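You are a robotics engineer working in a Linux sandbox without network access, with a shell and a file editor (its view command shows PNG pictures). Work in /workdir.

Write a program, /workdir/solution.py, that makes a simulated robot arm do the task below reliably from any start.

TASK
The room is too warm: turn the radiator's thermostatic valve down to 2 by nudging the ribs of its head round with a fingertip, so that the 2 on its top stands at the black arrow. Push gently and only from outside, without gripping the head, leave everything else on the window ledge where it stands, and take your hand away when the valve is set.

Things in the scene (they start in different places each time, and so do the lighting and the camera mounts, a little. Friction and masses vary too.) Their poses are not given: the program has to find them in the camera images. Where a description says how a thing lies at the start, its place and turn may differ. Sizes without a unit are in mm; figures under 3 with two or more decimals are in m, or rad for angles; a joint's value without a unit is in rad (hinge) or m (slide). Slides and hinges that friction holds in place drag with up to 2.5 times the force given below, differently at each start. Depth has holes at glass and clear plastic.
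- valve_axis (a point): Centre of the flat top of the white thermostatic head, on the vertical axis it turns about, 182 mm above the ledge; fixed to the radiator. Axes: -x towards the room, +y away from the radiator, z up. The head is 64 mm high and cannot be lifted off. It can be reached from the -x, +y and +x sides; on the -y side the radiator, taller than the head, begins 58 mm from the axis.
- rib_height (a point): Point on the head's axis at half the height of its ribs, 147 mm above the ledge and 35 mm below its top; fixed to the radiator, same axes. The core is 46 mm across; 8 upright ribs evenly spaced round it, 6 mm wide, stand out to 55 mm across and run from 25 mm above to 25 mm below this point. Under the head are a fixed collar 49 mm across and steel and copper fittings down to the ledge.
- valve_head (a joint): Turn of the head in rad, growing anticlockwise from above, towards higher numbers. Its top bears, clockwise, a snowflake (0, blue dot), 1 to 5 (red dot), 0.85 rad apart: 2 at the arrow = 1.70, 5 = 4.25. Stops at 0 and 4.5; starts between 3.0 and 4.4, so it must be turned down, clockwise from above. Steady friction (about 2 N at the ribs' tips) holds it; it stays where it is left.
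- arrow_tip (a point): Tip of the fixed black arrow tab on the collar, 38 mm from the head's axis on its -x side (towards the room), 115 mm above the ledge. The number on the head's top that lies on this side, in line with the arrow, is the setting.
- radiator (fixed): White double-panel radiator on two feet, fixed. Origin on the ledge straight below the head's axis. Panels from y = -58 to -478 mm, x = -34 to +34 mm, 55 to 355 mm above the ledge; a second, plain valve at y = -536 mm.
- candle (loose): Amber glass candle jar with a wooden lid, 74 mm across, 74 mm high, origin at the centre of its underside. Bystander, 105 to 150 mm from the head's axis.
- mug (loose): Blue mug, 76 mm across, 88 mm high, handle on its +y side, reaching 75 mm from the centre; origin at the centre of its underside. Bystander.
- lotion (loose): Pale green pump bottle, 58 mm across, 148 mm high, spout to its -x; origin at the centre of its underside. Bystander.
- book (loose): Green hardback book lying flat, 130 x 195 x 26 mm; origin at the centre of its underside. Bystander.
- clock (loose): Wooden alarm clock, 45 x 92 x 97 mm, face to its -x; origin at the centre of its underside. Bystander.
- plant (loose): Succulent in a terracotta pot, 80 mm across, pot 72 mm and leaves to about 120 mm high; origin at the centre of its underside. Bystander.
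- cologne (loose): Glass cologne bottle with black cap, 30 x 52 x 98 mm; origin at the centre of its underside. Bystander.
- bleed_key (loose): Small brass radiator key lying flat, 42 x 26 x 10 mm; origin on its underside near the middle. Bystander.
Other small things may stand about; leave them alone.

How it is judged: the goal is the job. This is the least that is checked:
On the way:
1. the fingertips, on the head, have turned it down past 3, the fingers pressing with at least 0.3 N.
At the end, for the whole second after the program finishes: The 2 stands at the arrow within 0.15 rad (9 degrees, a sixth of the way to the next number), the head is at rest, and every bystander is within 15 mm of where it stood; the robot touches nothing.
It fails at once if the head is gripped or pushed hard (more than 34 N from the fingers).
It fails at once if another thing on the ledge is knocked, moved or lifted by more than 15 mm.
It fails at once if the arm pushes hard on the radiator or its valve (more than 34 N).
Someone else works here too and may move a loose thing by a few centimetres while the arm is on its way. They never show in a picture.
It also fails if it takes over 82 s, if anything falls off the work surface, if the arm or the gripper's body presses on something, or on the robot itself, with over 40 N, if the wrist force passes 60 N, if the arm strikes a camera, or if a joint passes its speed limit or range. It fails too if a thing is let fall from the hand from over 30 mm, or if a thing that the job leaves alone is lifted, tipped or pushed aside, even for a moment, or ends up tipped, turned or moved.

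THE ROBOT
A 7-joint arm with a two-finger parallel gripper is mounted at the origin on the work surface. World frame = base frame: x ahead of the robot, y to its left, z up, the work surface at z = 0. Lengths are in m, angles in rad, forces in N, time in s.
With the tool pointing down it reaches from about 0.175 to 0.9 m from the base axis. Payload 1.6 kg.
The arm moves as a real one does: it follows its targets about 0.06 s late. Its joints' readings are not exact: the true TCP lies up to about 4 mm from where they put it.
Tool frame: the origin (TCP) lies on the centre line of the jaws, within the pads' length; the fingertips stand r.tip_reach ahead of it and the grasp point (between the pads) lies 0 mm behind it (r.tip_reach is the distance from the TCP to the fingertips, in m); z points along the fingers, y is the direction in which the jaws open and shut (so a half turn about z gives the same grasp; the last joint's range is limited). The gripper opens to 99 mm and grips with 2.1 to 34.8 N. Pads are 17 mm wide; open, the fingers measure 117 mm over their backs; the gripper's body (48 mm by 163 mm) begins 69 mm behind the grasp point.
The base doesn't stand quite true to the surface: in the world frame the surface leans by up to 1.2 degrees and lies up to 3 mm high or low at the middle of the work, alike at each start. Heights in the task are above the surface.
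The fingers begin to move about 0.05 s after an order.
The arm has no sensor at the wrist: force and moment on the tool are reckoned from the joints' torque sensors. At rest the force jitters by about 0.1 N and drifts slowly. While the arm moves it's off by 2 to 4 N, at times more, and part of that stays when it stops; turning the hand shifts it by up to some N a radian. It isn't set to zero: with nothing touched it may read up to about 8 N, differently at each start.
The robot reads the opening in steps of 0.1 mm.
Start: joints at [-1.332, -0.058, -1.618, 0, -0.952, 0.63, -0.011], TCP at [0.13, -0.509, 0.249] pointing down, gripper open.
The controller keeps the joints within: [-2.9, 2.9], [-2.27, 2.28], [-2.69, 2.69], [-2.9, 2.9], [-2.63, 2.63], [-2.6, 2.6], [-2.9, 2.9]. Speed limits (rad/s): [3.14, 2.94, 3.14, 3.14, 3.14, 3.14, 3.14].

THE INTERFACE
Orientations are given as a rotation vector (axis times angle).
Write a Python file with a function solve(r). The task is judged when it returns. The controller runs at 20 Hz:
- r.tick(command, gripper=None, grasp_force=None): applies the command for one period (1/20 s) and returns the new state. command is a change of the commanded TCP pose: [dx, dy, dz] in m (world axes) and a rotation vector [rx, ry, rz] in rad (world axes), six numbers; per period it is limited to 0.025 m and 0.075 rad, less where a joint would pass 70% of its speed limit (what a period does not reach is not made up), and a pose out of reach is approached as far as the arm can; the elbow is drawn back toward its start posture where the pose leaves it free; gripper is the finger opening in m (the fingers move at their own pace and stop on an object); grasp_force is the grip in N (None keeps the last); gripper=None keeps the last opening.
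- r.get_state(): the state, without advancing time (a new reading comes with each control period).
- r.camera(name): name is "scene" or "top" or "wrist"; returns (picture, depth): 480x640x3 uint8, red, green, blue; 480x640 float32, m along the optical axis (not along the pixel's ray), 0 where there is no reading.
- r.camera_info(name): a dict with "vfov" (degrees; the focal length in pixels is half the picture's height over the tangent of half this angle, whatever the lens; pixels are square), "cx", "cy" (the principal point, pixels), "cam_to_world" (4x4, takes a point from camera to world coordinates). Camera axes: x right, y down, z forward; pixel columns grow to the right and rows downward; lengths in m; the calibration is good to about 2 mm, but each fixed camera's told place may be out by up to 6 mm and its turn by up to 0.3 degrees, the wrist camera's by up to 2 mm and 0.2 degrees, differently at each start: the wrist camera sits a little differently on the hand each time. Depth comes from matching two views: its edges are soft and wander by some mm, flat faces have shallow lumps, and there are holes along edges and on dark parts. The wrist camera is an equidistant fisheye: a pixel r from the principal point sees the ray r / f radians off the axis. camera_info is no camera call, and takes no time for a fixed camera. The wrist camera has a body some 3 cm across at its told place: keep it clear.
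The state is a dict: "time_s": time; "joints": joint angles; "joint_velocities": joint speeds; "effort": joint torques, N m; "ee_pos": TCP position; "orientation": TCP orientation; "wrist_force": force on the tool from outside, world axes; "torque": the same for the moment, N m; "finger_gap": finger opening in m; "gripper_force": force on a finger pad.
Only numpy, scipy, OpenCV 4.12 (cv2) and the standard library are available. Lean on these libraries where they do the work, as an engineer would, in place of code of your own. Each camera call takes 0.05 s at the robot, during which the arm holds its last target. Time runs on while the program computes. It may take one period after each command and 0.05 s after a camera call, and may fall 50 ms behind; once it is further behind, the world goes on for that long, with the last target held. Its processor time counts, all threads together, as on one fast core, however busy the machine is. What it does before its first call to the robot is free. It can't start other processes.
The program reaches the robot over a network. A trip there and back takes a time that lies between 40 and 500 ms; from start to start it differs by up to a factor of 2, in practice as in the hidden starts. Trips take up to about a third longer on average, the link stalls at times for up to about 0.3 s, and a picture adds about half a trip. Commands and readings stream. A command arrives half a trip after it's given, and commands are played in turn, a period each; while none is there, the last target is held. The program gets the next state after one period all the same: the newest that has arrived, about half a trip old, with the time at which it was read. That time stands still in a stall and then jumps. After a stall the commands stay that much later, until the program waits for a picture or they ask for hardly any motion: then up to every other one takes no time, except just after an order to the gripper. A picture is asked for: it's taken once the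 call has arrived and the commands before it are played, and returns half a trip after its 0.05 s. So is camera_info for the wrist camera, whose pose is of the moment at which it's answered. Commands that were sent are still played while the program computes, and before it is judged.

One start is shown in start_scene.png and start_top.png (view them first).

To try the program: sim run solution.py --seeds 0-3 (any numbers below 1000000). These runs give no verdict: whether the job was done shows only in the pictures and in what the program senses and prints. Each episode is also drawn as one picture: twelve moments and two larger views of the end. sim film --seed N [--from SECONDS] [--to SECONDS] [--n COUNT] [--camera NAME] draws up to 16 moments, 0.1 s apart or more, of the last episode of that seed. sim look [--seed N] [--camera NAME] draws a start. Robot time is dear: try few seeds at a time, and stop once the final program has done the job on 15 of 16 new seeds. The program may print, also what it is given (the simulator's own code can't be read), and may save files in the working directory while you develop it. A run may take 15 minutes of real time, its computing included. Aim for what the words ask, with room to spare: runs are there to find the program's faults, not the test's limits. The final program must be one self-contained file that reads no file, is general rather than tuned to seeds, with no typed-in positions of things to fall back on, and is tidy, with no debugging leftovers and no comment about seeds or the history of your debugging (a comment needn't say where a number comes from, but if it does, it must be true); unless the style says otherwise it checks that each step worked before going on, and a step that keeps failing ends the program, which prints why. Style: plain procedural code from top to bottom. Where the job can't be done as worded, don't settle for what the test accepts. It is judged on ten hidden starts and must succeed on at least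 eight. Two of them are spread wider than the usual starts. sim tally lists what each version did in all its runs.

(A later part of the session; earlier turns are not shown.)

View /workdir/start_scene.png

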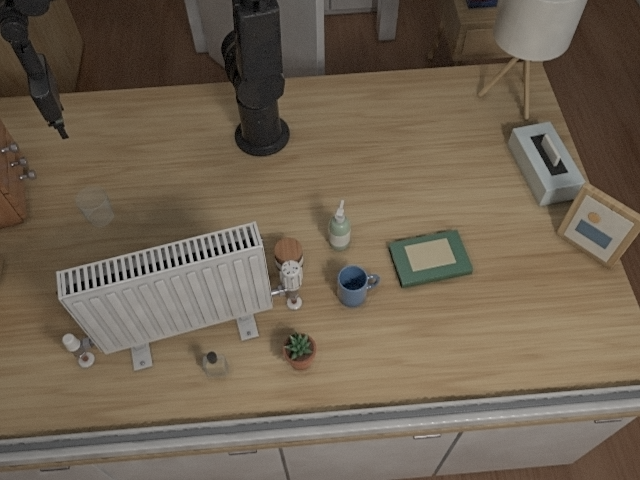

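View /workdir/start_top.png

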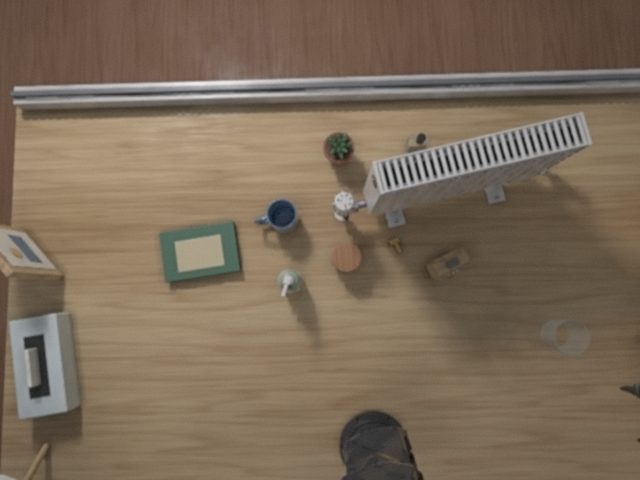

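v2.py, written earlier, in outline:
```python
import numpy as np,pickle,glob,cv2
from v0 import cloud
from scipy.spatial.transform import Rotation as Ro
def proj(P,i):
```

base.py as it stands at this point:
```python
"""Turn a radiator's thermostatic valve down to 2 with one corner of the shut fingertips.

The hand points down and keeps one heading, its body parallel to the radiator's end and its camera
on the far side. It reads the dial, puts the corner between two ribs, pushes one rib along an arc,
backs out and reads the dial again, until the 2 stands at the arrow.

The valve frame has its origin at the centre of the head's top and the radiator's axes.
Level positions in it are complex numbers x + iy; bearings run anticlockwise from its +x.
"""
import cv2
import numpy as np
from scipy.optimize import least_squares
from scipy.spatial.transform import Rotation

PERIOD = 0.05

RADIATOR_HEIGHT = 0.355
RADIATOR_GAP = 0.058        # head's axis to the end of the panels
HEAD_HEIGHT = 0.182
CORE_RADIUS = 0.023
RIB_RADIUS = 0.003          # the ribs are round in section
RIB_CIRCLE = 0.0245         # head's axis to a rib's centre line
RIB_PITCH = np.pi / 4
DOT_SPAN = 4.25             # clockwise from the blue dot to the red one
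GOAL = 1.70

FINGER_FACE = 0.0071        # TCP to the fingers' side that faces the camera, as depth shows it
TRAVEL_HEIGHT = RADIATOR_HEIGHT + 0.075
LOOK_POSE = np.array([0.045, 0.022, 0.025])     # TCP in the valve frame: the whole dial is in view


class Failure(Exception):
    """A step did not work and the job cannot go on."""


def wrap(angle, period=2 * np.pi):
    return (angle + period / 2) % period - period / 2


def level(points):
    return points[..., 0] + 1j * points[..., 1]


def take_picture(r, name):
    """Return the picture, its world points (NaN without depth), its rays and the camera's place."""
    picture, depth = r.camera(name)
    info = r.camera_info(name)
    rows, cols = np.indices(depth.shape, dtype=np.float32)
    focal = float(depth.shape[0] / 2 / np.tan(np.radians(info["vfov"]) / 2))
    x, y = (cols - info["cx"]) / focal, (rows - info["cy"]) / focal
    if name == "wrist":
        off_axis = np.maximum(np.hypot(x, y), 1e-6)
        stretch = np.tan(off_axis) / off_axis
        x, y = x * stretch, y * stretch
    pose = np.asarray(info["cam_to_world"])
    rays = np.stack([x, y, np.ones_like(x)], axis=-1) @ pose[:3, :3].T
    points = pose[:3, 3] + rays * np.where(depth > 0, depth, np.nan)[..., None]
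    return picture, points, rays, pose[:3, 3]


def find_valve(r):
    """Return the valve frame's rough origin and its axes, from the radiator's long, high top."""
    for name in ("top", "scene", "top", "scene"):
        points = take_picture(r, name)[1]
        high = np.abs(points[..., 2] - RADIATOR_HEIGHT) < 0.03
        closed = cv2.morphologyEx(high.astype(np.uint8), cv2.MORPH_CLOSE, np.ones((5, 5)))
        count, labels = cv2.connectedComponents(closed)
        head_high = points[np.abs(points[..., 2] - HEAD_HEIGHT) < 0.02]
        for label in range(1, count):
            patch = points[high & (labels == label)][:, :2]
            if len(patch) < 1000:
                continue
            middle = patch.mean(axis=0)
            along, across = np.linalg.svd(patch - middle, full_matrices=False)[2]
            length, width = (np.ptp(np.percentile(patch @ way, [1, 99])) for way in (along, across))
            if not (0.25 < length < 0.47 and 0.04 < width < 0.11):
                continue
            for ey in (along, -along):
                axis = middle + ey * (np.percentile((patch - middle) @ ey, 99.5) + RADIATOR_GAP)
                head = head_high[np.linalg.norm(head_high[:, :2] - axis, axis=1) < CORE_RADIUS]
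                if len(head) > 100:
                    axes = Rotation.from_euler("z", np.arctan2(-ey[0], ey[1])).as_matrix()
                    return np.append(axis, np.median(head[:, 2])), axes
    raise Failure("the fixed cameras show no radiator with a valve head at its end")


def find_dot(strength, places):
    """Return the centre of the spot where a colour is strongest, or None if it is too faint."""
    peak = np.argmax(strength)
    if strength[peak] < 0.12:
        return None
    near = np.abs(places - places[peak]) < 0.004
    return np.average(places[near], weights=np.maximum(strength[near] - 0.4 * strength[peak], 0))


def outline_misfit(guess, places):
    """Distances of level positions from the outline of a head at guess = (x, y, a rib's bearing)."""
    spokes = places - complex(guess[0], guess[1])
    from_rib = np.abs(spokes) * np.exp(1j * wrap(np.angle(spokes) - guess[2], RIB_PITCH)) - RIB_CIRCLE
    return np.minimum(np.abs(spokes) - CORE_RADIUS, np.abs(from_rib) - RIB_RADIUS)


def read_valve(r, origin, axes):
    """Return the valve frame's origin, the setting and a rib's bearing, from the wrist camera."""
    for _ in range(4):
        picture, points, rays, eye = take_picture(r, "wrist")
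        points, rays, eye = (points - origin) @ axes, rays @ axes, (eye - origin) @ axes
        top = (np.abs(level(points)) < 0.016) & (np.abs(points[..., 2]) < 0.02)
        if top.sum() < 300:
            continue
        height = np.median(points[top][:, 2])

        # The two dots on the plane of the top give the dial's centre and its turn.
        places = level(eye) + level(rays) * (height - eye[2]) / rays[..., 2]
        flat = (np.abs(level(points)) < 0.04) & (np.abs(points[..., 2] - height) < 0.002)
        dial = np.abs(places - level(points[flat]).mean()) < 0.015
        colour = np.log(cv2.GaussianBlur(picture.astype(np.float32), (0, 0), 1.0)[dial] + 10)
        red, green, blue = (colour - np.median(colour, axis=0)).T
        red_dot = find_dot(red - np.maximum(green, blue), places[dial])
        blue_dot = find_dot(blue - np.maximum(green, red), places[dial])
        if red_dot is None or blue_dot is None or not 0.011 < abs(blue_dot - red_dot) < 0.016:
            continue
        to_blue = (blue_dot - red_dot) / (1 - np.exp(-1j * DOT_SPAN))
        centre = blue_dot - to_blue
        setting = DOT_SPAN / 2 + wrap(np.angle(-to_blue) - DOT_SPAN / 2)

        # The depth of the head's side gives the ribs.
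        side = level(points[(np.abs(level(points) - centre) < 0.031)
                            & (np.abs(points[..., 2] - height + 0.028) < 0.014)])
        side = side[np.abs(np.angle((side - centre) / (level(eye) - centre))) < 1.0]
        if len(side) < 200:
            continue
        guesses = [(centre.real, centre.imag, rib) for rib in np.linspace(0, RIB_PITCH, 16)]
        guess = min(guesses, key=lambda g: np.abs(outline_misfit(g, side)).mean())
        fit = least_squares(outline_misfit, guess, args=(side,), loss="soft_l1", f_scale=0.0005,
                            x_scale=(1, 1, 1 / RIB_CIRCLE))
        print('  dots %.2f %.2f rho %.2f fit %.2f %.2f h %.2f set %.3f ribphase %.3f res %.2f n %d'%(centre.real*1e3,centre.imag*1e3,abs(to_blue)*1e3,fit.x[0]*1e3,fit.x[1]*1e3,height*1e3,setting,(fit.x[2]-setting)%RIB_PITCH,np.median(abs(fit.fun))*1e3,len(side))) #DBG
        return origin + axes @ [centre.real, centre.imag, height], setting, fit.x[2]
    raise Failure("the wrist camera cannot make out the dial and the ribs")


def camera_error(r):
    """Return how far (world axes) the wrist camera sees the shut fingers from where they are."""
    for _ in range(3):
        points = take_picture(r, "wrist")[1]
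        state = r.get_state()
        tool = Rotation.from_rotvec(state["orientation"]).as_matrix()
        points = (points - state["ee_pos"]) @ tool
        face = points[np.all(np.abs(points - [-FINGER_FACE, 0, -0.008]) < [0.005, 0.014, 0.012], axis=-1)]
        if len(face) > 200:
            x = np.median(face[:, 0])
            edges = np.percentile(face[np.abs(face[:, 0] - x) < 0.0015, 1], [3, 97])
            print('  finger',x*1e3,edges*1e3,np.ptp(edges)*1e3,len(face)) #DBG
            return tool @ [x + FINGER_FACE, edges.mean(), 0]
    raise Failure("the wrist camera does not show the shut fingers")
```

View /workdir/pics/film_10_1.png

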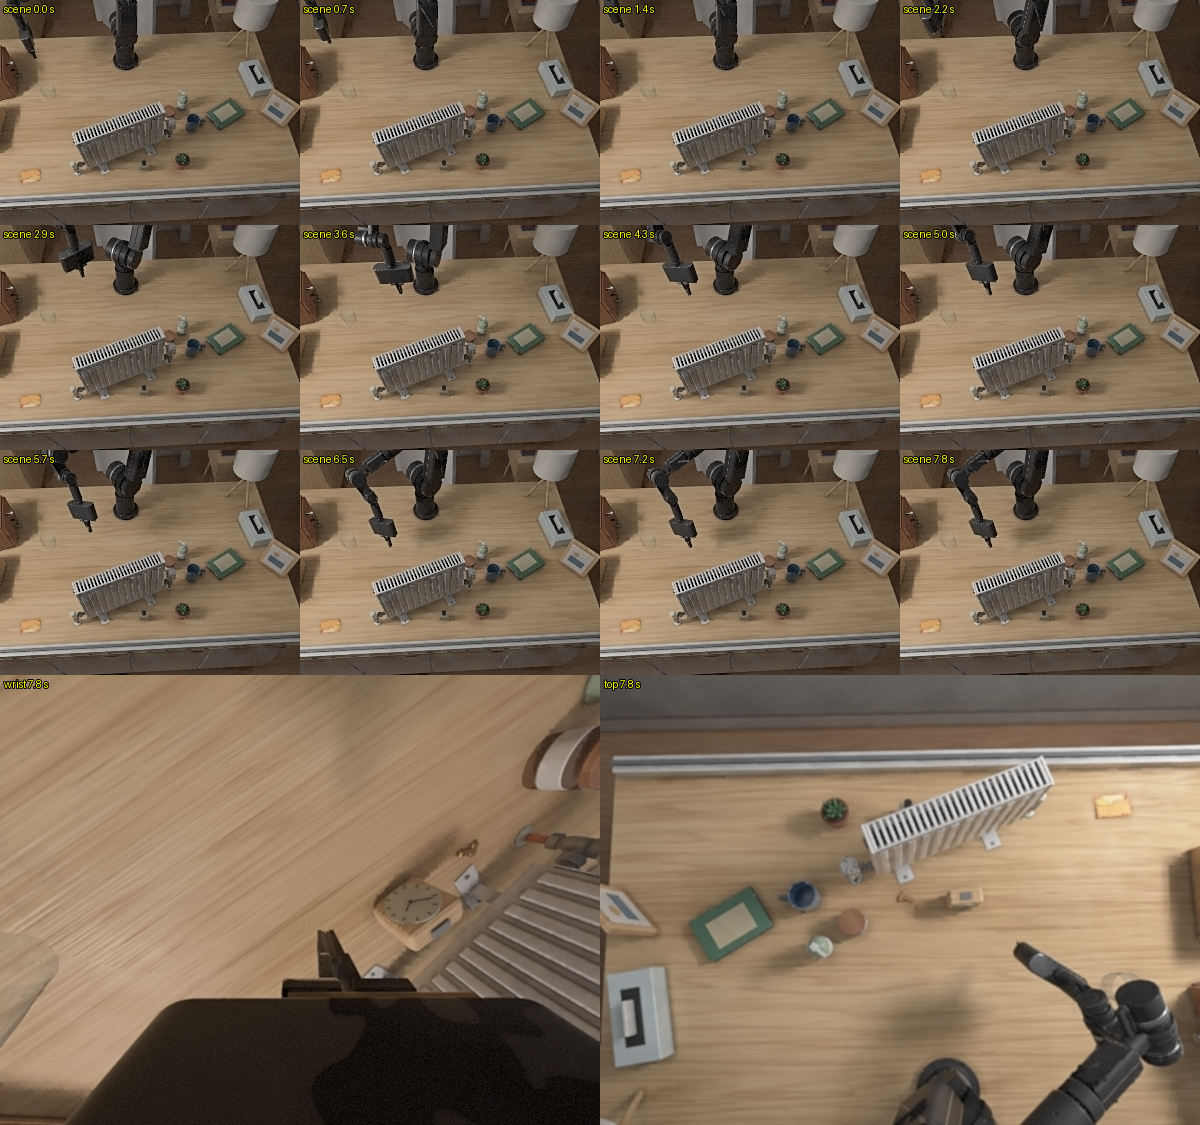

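```bash
cd /workdir; python3 - <<'E'
s=open('base.py').read()
a=s.index('FINGER_FACE =');b=s.index('class Failure')
s=s[:a]+'''FINGER_FACE = 0.0071        # TCP to the fingers' side that faces the camera, as depth shows it
CORNER = -0.007 - 0.008j    # TCP to the fingertip's working corner
CORNER_BEARING = np.pi / 4  # at this bearing the corner points straight at the axis

TRAVEL_HEIGHT = RADIATOR_HEIGHT + 0.075
LOOK_POSE = np.array([0.045, 0.022, 0.025])     # TCP in the valve frame: the whole dial is in view
CLEAR_POSE = np.array([0.045, 0.060, 0.100])    # TCP in the valve frame: clear of everything
PUSH_HEIGHT = -0.012        # TCP in the valve frame: on the ribs, yet above every bystander
PUSH_CIRCLE = CORE_RADIUS + 0.001
STAND_OFF = 0.010 * np.exp(1j * CORNER_BEARING)
PUSH_FROM, PUSH_TO = -0.05, 0.90    # a rib can be pushed between these angles past CORNER_BEARING
RIB_LEAD = 0.18             # angle by which a pushed rib runs ahead of the corner

TRAVEL_SPEED = 0.15
NEAR_SPEED = 0.04
ENTRY_SPEED = 0.015
PUSH_SPEED = 0.010
TURN_SPEED = 0.7
FORCE_LIMIT = 16.0

TOLERANCE = 0.035
MAX_MISSES = 4
LAST_NUDGE_TIME = 68.0


'''+s[b:]
s+='''

def ease(duration):
    """Return the share of a smooth move that is done at the end of each of its periods."""
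    t = np.linspace(0, 1, max(int(duration / PERIOD), 6) + 1)[1:]
    return t * t * (3 - 2 * t)


def step(r, target, position, turn=0.0):
    """Command one period with the fingers shut. `target`, the commanded TCP position, is updated."""
    command = np.append(position - target, [0, 0, turn])
    target[:] = position
    return r.tick(command, gripper=0.0, grasp_force=20.0)


def follow(r, target, path, force_limit=FORCE_LIMIT):
    """Follow positions, one a period. Stop and return False if the force changes beyond the limit."""
    start_force = np.array(r.get_state()["wrist_force"])
    for position in path:
        state = step(r, target, position)
        PK.append(np.linalg.norm(state["wrist_force"] - start_force)) #DBG
        if np.linalg.norm(state["wrist_force"] - start_force) > force_limit:
            return False
    return True


def move(r, target, goal, speed, force_limit=FORCE_LIMIT):
    """Move in a straight line. Return False if something resists."""
    shares = ease(np.linalg.norm(goal - target) / speed)
    return follow(r, target, target + np.outer(shares, goal - target), force_limit)


def settle(r, target):
    """Wait until the arm stands still at its target."""
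    for _ in range(int(3.0 / PERIOD)):
        state = step(r, target, target)
        if np.linalg.norm(state["ee_pos"] - target) < 0.004 and np.abs(state["joint_velocities"]).max() < 0.01:
            return
    raise Failure("the arm does not reach its target")


def bring_hand(r, target, origin, axes):
    """Rise, swing round the base above the radiator, and come down to look at the dial."""
    if not move(r, target, np.append(target[:2], TRAVEL_HEIGHT), TRAVEL_SPEED):
        raise Failure("something is in the way above the start")

    # The turn is reckoned relative to the arm's swing, which keeps the last joint within its range.
    start, end = level(target), level(origin + axes @ CLEAR_POSE)
    swing = np.angle(end) - np.angle(start)
    tool_x = Rotation.from_rotvec(r.get_state()["orientation"]).as_matrix()[:, 0]
    turn = swing + wrap(np.angle(level(-axes[:, 1]) / level(tool_x)) - swing)
    shares = ease(max(abs(turn), 2 * abs(swing)) / TURN_SPEED)
    places = (abs(start) + (abs(end) - abs(start)) * shares) * np.exp(1j * (np.angle(start) + swing * shares))
    for place, part in zip(places, np.diff(shares, prepend=0)):
        step(r, target, np.array([place.real, place.imag, TRAVEL_HEIGHT]), turn * part)
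    settle(r, target)

    if not move(r, target, origin + axes @ LOOK_POSE, TRAVEL_SPEED / 2):
        raise Failure("something is in the way above the valve")
    settle(r, target)


def plan_push(rib, turn, slack):
    """Return the corner's first and last bearing for a turn, and how much of the turn that makes.

    The push runs on by `slack`, for the give in the arm.
    """
    way = np.sign(turn)
    rib_from = PUSH_FROM + (way * (rib - CORNER_BEARING) - PUSH_FROM) % RIB_PITCH
    amount = min(abs(turn), PUSH_TO - rib_from)
    first = rib_from - RIB_PITCH / 2
    last = rib_from + amount - RIB_LEAD + slack
    return CORNER_BEARING + way * first, CORNER_BEARING + way * last, way * amount


def tcp_for_corner(place, origin, axes):
    """Return the world position of the TCP that puts the working corner at a level position."""
    tcp = place - CORNER
    return origin + axes @ [tcp.real, tcp.imag, PUSH_HEIGHT]


def nudge(r, target, origin, axes, first, last):
    """Put the corner between two ribs, sweep it round the axis, and back out to the look pose."""
    entry = PUSH_CIRCLE * np.exp(1j * first)
    bearings = first + (last - first) * ease(abs(last - first) * PUSH_CIRCLE / PUSH_SPEED)
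    arc = [tcp_for_corner(place, origin, axes) for place in PUSH_CIRCLE * np.exp(1j * bearings)]
    if not (move(r, target, tcp_for_corner(entry + STAND_OFF, origin, axes), NEAR_SPEED)
            and move(r, target, tcp_for_corner(entry, origin, axes), ENTRY_SPEED)
            and follow(r, target, arc)):
        print("The fingertip met too much resistance; backing out.")
    move(r, target, target + axes @ [STAND_OFF.real, STAND_OFF.imag, 0], NEAR_SPEED, np.inf)
    move(r, target, origin + axes @ LOOK_POSE, NEAR_SPEED, np.inf)
    settle(r, target)


def set_valve(r, target, origin, axes):
    """Nudge and look in turn until the 2 stands at the arrow."""
    offset = camera_error(r)
    origin, setting, rib = read_valve(r, origin, axes)
    print(f"The valve starts at {setting:.2f} rad.")
    slack, misses = 0.0, 0
    while abs(GOAL - setting) > TOLERANCE:
        if misses >= MAX_MISSES:
            raise Failure(f"the head does not follow the nudges and stays at {setting:.2f} rad")
        if r.get_state()["time_s"] > LAST_NUDGE_TIME:
            raise Failure(f"time is up with the head at {setting:.2f} rad")
        wanted = GOAL - setting
        first, last, planned = plan_push(rib, wanted, slack)
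        PK.clear() #DBG
        nudge(r, target, origin - offset, axes, first, last)
        expected = setting + planned
        origin, setting, rib = read_valve(r, origin, axes)

        shortfall = (expected - setting) * np.sign(planned)
        print('   planned %.3f short %.3f slack %.3f dF %.1f t %.1f'%(planned,shortfall,slack,max(PK),r.get_state()['time_s'])) #DBG
        if planned == wanted:
            slack = np.clip(slack + shortfall, -0.1, 0.2)
        gained = abs(wanted) - abs(GOAL - setting)
        misses = 0 if gained > abs(planned) / 4 else misses + 1
    SAVE(r,origin,axes) #DBG
    return setting


def solve(r):
    target = np.array(r.get_state()["ee_pos"], dtype=float)
    try:
        origin, axes = find_valve(r)
        bring_hand(r, target, origin, axes)
        setting = set_valve(r, target, origin, axes)
        if not move(r, target, origin + axes @ CLEAR_POSE, TRAVEL_SPEED / 2):
            raise Failure("something is in the way of taking the hand away")
        settle(r, target)
        print(f"Done: the valve reads {setting:.2f} rad (2 is {GOAL:.2f}) and the hand is clear.")
    except Failure as failure:
        print(f"Stopped: {failure}.")
PK=[] #DBG
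def SAVE(r,o,A): #DBG
    import pickle;pickle.dump((r.camera('wrist'),r.camera_info('wrist'),o,A),open('d/e_%d.pkl'%(o[0]*1e6),'wb')) #DBG
'''
open('dev.py','w').write(s)
E
grep -v '#DBG' dev.py > solution.py; sim run dev.py --seeds 0-3
```

```text
seed 0: ran (45.78 s, 0.08 s of it while the program computed)
  peaks (forces smoothed over 0.04 s; joint_speed as a share of its limit): {'wrist_N': 6.29, 'joint_speed': 0.17}
  printed:
      finger -7.124728855536562 [-8.34734107  5.59857829] 13.945919359109064 1061
      dots -0.25 1.03 rho 7.71 fit -0.16 1.15 h 2.22 set 4.129 ribphase 0.398 res 0.35 n 1461
    The valve starts at 4.13 rad.
      dots 0.03 -0.04 rho 7.75 fit 0.17 0.19 h 0.00 set 3.439 ribphase 0.380 res 0.31 n 1430
       planned -0.714 short 0.024 slack 0.000 dF 7.8 t 14.6
      dots 0.01 0.06 rho 7.69 fit 0.20 0.13 h 0.04 set 2.653 ribphase 0.390 res 0.38 n 1436
       planned -0.792 short 0.007 slack 0.000 dF 7.8 t 20.4
      dots -0.02 0.00 rho 7.64 fit 0.26 0.04 h -0.02 set 1.869 ribphase 0.396 res 0.33 n 1435
       planned -0.802 short 0.017 slack 0.000 dF 7.1 t 26.2
      dots -0.01 0.00 rho 7.70 fit -0.02 0.06 h -0.02 set 1.615 ribphase 0.404 res 0.30 n 1454
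       planned -0.169 short -0.085 slack 0.000 dF 6.5 t 30.7
      dots -0.03 0.00 rho 7.69 fit 0.00 0.10 h -0.02 set 1.616 ribphase 0.393 res 0.32 n 1441
       planned 0.085 short 0.084 slack -0.085 dF 2.8 t 34.6
      dots 0.02 0.02 rho 7.68 fit 0.09 0.08 h 0.04 set 1.617 ribphase 0.397 res 0.35 n 1434
       planned 0.084 short 0.083 slack -0.001 dF 3.7 t 38.7
      dots 0.01 0.01 rho 7.67 fit 0.01 0.06 h -0.00 set 1.684 ribphase 0.392 res 0.32 n 1415
       planned 0.083 short 0.016 slack 0.082 dF 6.5 t 43.0
    Done: the valve reads 1.68 rad (2 is 1.70) and the hand is clear.
seed 1: ran (28.67 s, 0.1 s of it while the program computed)
  peaks (forces smoothed over 0.04 s; joint_speed as a share of its limit): {'wrist_N': 6.71, 'joint_speed': 0.17}
  printed:
      finger -6.949284355720108 [-6.48595705  7.51349223] 13.99944927636095 1058
      dots 5.57 -5.53 rho 7.81 fit 6.18 -5.56 h 2.09 set 3.418 ribphase 0.404 res 0.30 n 1467
    The valve starts at 3.42 rad.
      dots 0.13 0.19 rho 7.81 fit 0.36 0.09 h 0.25 set 2.697 ribphase 0.386 res 0.30 n 1401
       planned -0.795 short 0.074 slack 0.000 dF 8.8 t 15.6
      dots 0.02 -0.02 rho 7.78 fit 0.30 -0.08 h -0.02 set 1.919 ribphase 0.389 res 0.30 n 1402
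       planned -0.841 short 0.063 slack 0.000 dF 8.1 t 21.5
      dots -0.00 0.01 rho 7.77 fit 0.18 -0.04 h -0.01 set 1.676 ribphase 0.396 res 0.34 n 1369
       planned -0.219 short -0.024 slack 0.000 dF 7.7 t 25.8
    Done: the valve reads 1.68 rad (2 is 1.70) and the hand is clear.
seed 2: ran (45.42 s, 0.1 s of it while the program computed)
  peaks (forces smoothed over 0.04 s; joint_speed as a share of its limit): {'wrist_N': 4.64, 'joint_speed': 0.17}
  printed:
      finger -6.191345623489653 [-8.43059715  5.67087485] 14.101471997191592 1046
      dots -0.53 1.98 rho 7.81 fit -0.11 2.04 h -2.75 set 3.822 ribphase 0.418 res 0.32 n 1413
    The valve starts at 3.82 rad.
      dots 0.11 -0.05 rho 7.82 fit 0.49 0.08 h 0.01 set 3.402 ribphase 0.392 res 0.38 n 1459
       planned -0.427 short 0.008 slack 0.000 dF 4.7 t 14.3
      dots -0.00 -0.06 rho 7.84 fit 0.55 0.15 h 0.00 set 2.623 ribphase 0.391 res 0.37 n 1465
       planned -0.767 short -0.012 slack 0.000 dF 5.8 t 20.1
      dots -0.03 0.04 rho 7.78 fit 0.52 0.18 h -0.08 set 1.834 ribphase 0.394 res 0.37 n 1453
       planned -0.772 short -0.017 slack 0.000 dF 6.3 t 25.9
      dots 0.11 -0.03 rho 7.73 fit 0.40 0.27 h 0.10 set 1.613 ribphase 0.401 res 0.34 n 1436
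       planned -0.134 short -0.087 slack 0.000 dF 5.9 t 30.1
      dots -0.01 0.00 rho 7.75 fit 0.29 0.24 h -0.02 set 1.613 ribphase 0.396 res 0.31 n 1423
       planned 0.087 short 0.087 slack -0.087 dF 2.3 t 34.1
      dots -0.11 -0.02 rho 7.74 fit 0.28 0.07 h -0.16 set 1.655 ribphase 0.394 res 0.35 n 1441
       planned 0.087 short 0.045 slack 0.000 dF 3.6 t 38.4
      dots 0.10 0.01 rho 7.77 fit 0.45 0.14 h 0.16 set 1.697 ribphase 0.394 res 0.35 n 1422
       planned 0.045 short 0.003 slack 0.045 dF 3.9 t 42.5
    Done: the valve reads 1.70 rad (2 is 1.70) and the hand is clear.
seed 3: ran (39.33 s)
  peaks (forces smoothed over 0.04 s; joint_speed as a share of its limit): {'wrist_N': 5.12, 'joint_speed': 0.17}
  printed:
      finger -7.851083681772824 [-8.30893812  6.06789693] 14.376835049334561 1072
      dots 5.27 4.05 rho 7.84 fit 5.63 4.22 h 1.93 set 3.120 ribphase 0.391 res 0.39 n 1417
    The valve starts at 3.12 rad.
      dots 0.07 0.12 rho 7.82 fit 0.70 0.01 h 0.14 set 2.627 ribphase 0.401 res 0.29 n 1402
       planned -0.485 short -0.009 slack 0.000 dF 6.7 t 14.4
      dots 0.01 0.05 rho 7.78 fit 0.49 -0.07 h -0.00 set 1.847 ribphase 0.386 res 0.28 n 1416
       planned -0.786 short 0.006 slack 0.000 dF 6.6 t 20.1
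      dots 0.02 -0.08 rho 7.76 fit 0.53 -0.21 h -0.02 set 1.625 ribphase 0.395 res 0.28 n 1406
       planned -0.147 short -0.075 slack 0.000 dF 5.2 t 24.3
      dots 0.01 -0.01 rho 7.75 fit 0.33 -0.11 h -0.01 set 1.624 ribphase 0.392 res 0.27 n 1349
       planned 0.075 short 0.076 slack -0.075 dF 3.5 t 28.2
      dots -0.02 0.02 rho 7.76 fit 0.51 -0.10 h 0.01 set 1.640 ribphase 0.399 res 0.30 n 1371
       planned 0.076 short 0.060 slack 0.001 dF 3.8 t 32.3
      dots 0.00 0.00 rho 7.76 fit 0.38 -0.11 h -0.00 set 1.711 ribphase 0.391 res 0.27 n 1398
       planned 0.060 short -0.011 slack 0.062 dF 5.7 t 36.5
    Done: the valve reads 1.71 rad (2 is 1.70) and the hand is clear.
seed 0 drawn, picture: /workdir/pics/film_14_0.png
seed 1 drawn, picture: /workdir/pics/film_14_1.png
seed 2 drawn, picture: /workdir/pics/film_14_2.png
seed 3 drawn, picture: /workdir/pics/film_14_3.png
4 run
```

```bash
cd /workdir; python3 - <<'E'
s=open('dev.py').read()
def R(a,b):
    global s
    assert a in s,a
    s=s.replace(a,b)
R("CORNER = -0.007 - 0.008j    #","CORNER = -0.0065 - 0.009j   #")
R("RIB_LEAD = 0.18             # angle by which a pushed rib runs ahead of the corner","RIB_LEADS = (0.27, 0.14)    # angle by which a pushed rib runs ahead of the corner, at those two ends")
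R("""    last = rib_from + amount - RIB_LEAD + slack
""","""    rib_to = rib_from + amount
    last = rib_to - np.interp(rib_to, (PUSH_FROM, PUSH_TO), RIB_LEADS) + slack
""")
R("    slack, misses = 0.0, 0\n","    slack = {-1: 0.0, 1: 0.0}       # learnt from the nudges, for each way of turning\n    misses = 0\n")
R("        first, last, planned = plan_push(rib, wanted, slack)","        way = int(np.sign(wanted))\n        first, last, planned = plan_push(rib, wanted, slack[way])")
R("* np.sign(planned)","* way")
R("shortfall,slack,","shortfall,slack[way],")
R("""        if planned == wanted:
            slack = np.clip(slack + shortfall, -0.1, 0.2)
""","""        slack[way] = np.clip(slack[way] + min(shortfall, 0.08), -0.15, 0.2)
""")
s=''.join(l for l in s.splitlines(True) if "'  dots" not in l)
open('dev.py','w').write(s)
E
cat > ve.py <<'E'
import numpy as np,pickle,glob,cv2
from v2 import proj
L=[]
for f in sorted(glob.glob('d/e_*')):
    (im,d),i,o,A=pickle.load(open(f,'rb'));v,u=np.mgrid[:400,:400];r=[]
    for z in(0,-.067):
        G=np.stack([(u-260)/6e3,(200-v)/6e3,u*0+z],-1)@A.T+o
        r.append(cv2.remap(im[...,::-1],*proj(G,i),cv2.INTER_CUBIC))
    r[0][:,:110]=r[1][:,:110];r[0][200,::3]=(0,255,0);L.append(r[0])
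while len(L)%4:L.append(L[0]*0)
cv2.imwrite('a.png',np.vstack([np.hstack(L[i:i+4]) for i in range(0,len(L),4)]))
E
rm d/e_*; grep -v '#DBG' dev.py > solution.py; sim run dev.py --seeds 4-11 | grep -v drawn; python3 ve.py
```

View /workdir/a.png

```text
seed 4: ran (34.48 s, 0.06 s of it while the program computed)
  peaks (forces smoothed over 0.04 s; joint_speed as a share of its limit): {'wrist_N': 8.7, 'joint_speed': 0.18}
  printed:
      finger -8.331571060209725 [-8.25640755  6.07775138] 14.334158929741575 1088
    The valve starts at 3.84 rad.
       planned -0.440 short 0.077 slack 0.000 dF 8.8 t 15.1
       planned -0.859 short 0.047 slack 0.077 dF 10.3 t 21.3
       planned -0.819 short -0.011 slack 0.124 dF 9.1 t 27.5
       planned -0.135 short -0.021 slack 0.113 dF 7.9 t 31.8
    Done: the valve reads 1.68 rad (2 is 1.70) and the hand is clear.
seed 5: ran (27.9 s, 0.05 s of it while the program computed)
  peaks (forces smoothed over 0.04 s; joint_speed as a share of its limit): {'wrist_N': 6.19, 'joint_speed': 0.17}
  printed:
      finger -8.795763505538384 [-9.04363438  5.7973224 ] 14.840956781054913 1064
    The valve starts at 3.07 rad.
       planned -0.433 short 0.024 slack 0.000 dF 7.6 t 15.1
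       planned -0.825 short 0.002 slack 0.024 dF 7.6 t 21.1
       planned -0.138 short 0.000 slack 0.026 dF 6.3 t 25.2
    Done: the valve reads 1.70 rad (2 is 1.70) and the hand is clear.
seed 6: ran (38.29 s)
  peaks (forces smoothed over 0.04 s; joint_speed as a share of its limit): {'wrist_N': 4.33, 'joint_speed': 0.17}
  printed:
      finger -7.593812732519667 [-8.70079714  5.43517287] 14.135970010534384 1101
    The valve starts at 4.37 rad.
       planned -0.178 short 0.010 slack 0.000 dF 4.7 t 14.0
       planned -0.780 short -0.021 slack 0.010 dF 4.9 t 19.8
       planned -0.771 short 0.007 slack -0.011 dF 5.1 t 25.5
       planned -0.782 short -0.012 slack -0.004 dF 6.0 t 31.4
       planned -0.142 short 0.014 slack -0.016 dF 5.3 t 35.4
    Done: the valve reads 1.71 rad (2 is 1.70) and the hand is clear.
seed 7: ran (28.39 s)
  peaks (forces smoothed over 0.04 s; joint_speed as a share of its limit): {'wrist_N': 3.73, 'joint_speed': 0.17}
  printed:
      finger -7.520063953492896 [-7.4767586   6.35305884] 13.829817442674278 1051
    The valve starts at 3.41 rad.
       planned -0.767 short -0.017 slack 0.000 dF 5.7 t 15.9
       planned -0.787 short 0.011 slack -0.017 dF 6.7 t 21.7
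       planned -0.148 short -0.000 slack -0.006 dF 5.5 t 25.7
    Done: the valve reads 1.70 rad (2 is 1.70) and the hand is clear.
seed 8: ran (34.7 s, 0.11 s of it while the program computed)
  peaks (forces smoothed over 0.04 s; joint_speed as a share of its limit): {'wrist_N': 3.74, 'joint_speed': 0.17}
  printed:
      finger -7.05278362601934 [-7.46420909  6.3969902 ] 13.861199297122068 1026
    The valve starts at 4.21 rad.
       planned -0.798 short 0.005 slack 0.000 dF 6.0 t 16.0
       planned -0.776 short -0.016 slack 0.005 dF 5.9 t 22.1
       planned -0.767 short 0.004 slack -0.010 dF 4.8 t 27.8
       planned -0.159 short 0.018 slack -0.006 dF 3.7 t 31.9
    Done: the valve reads 1.72 rad (2 is 1.70) and the hand is clear.
seed 9: ran (33.26 s)
  peaks (forces smoothed over 0.04 s; joint_speed as a share of its limit): {'wrist_N': 3.57, 'joint_speed': 0.18}
  printed:
      finger -7.821958693047321 [-8.95903865  5.02753212] 13.986570774595016 1081
    The valve starts at 3.99 rad.
       planned -0.588 short 0.014 slack 0.000 dF 3.8 t 14.8
       planned -0.790 short 0.000 slack 0.014 dF 5.0 t 20.6
       planned -0.779 short -0.009 slack 0.014 dF 5.0 t 26.5
       planned -0.134 short 0.032 slack 0.005 dF 3.6 t 30.6
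    Done: the valve reads 1.73 rad (2 is 1.70) and the hand is clear.
seed 10: ran (32.93 s, 0.1 s of it while the program computed)
  peaks (forces smoothed over 0.04 s; joint_speed as a share of its limit): {'wrist_N': 6.58, 'joint_speed': 0.17}
  printed:
      finger -6.638498119876142 [-6.83964374  6.96549772] 13.805141457603382 1047
    The valve starts at 3.71 rad.
       planned -0.304 short 0.039 slack 0.000 dF 5.9 t 14.0
       planned -0.812 short -0.015 slack 0.039 dF 8.0 t 20.0
       planned -0.767 short -0.015 slack 0.024 dF 7.9 t 25.8
       planned -0.141 short 0.013 slack 0.010 dF 6.6 t 30.1
    Done: the valve reads 1.71 rad (2 is 1.70) and the hand is clear.
seed 11: ran (28.4 s, 0.1 s of it while the program computed)
  peaks (forces smoothed over 0.04 s; joint_speed as a share of its limit): {'wrist_N': 6.8, 'joint_speed': 0.18}
  printed:
      finger -6.058930540587779 [-8.4166839   5.55856073] 13.975244629308213 1042
    The valve starts at 3.19 rad.
       planned -0.564 short 0.045 slack 0.000 dF 8.1 t 15.6
       planned -0.819 short -0.009 slack 0.045 dF 7.6 t 21.5
       planned -0.143 short -0.014 slack 0.036 dF 6.2 t 25.7
    Done: the valve reads 1.69 rad (2 is 1.70) and the hand is clear.
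8 run
```

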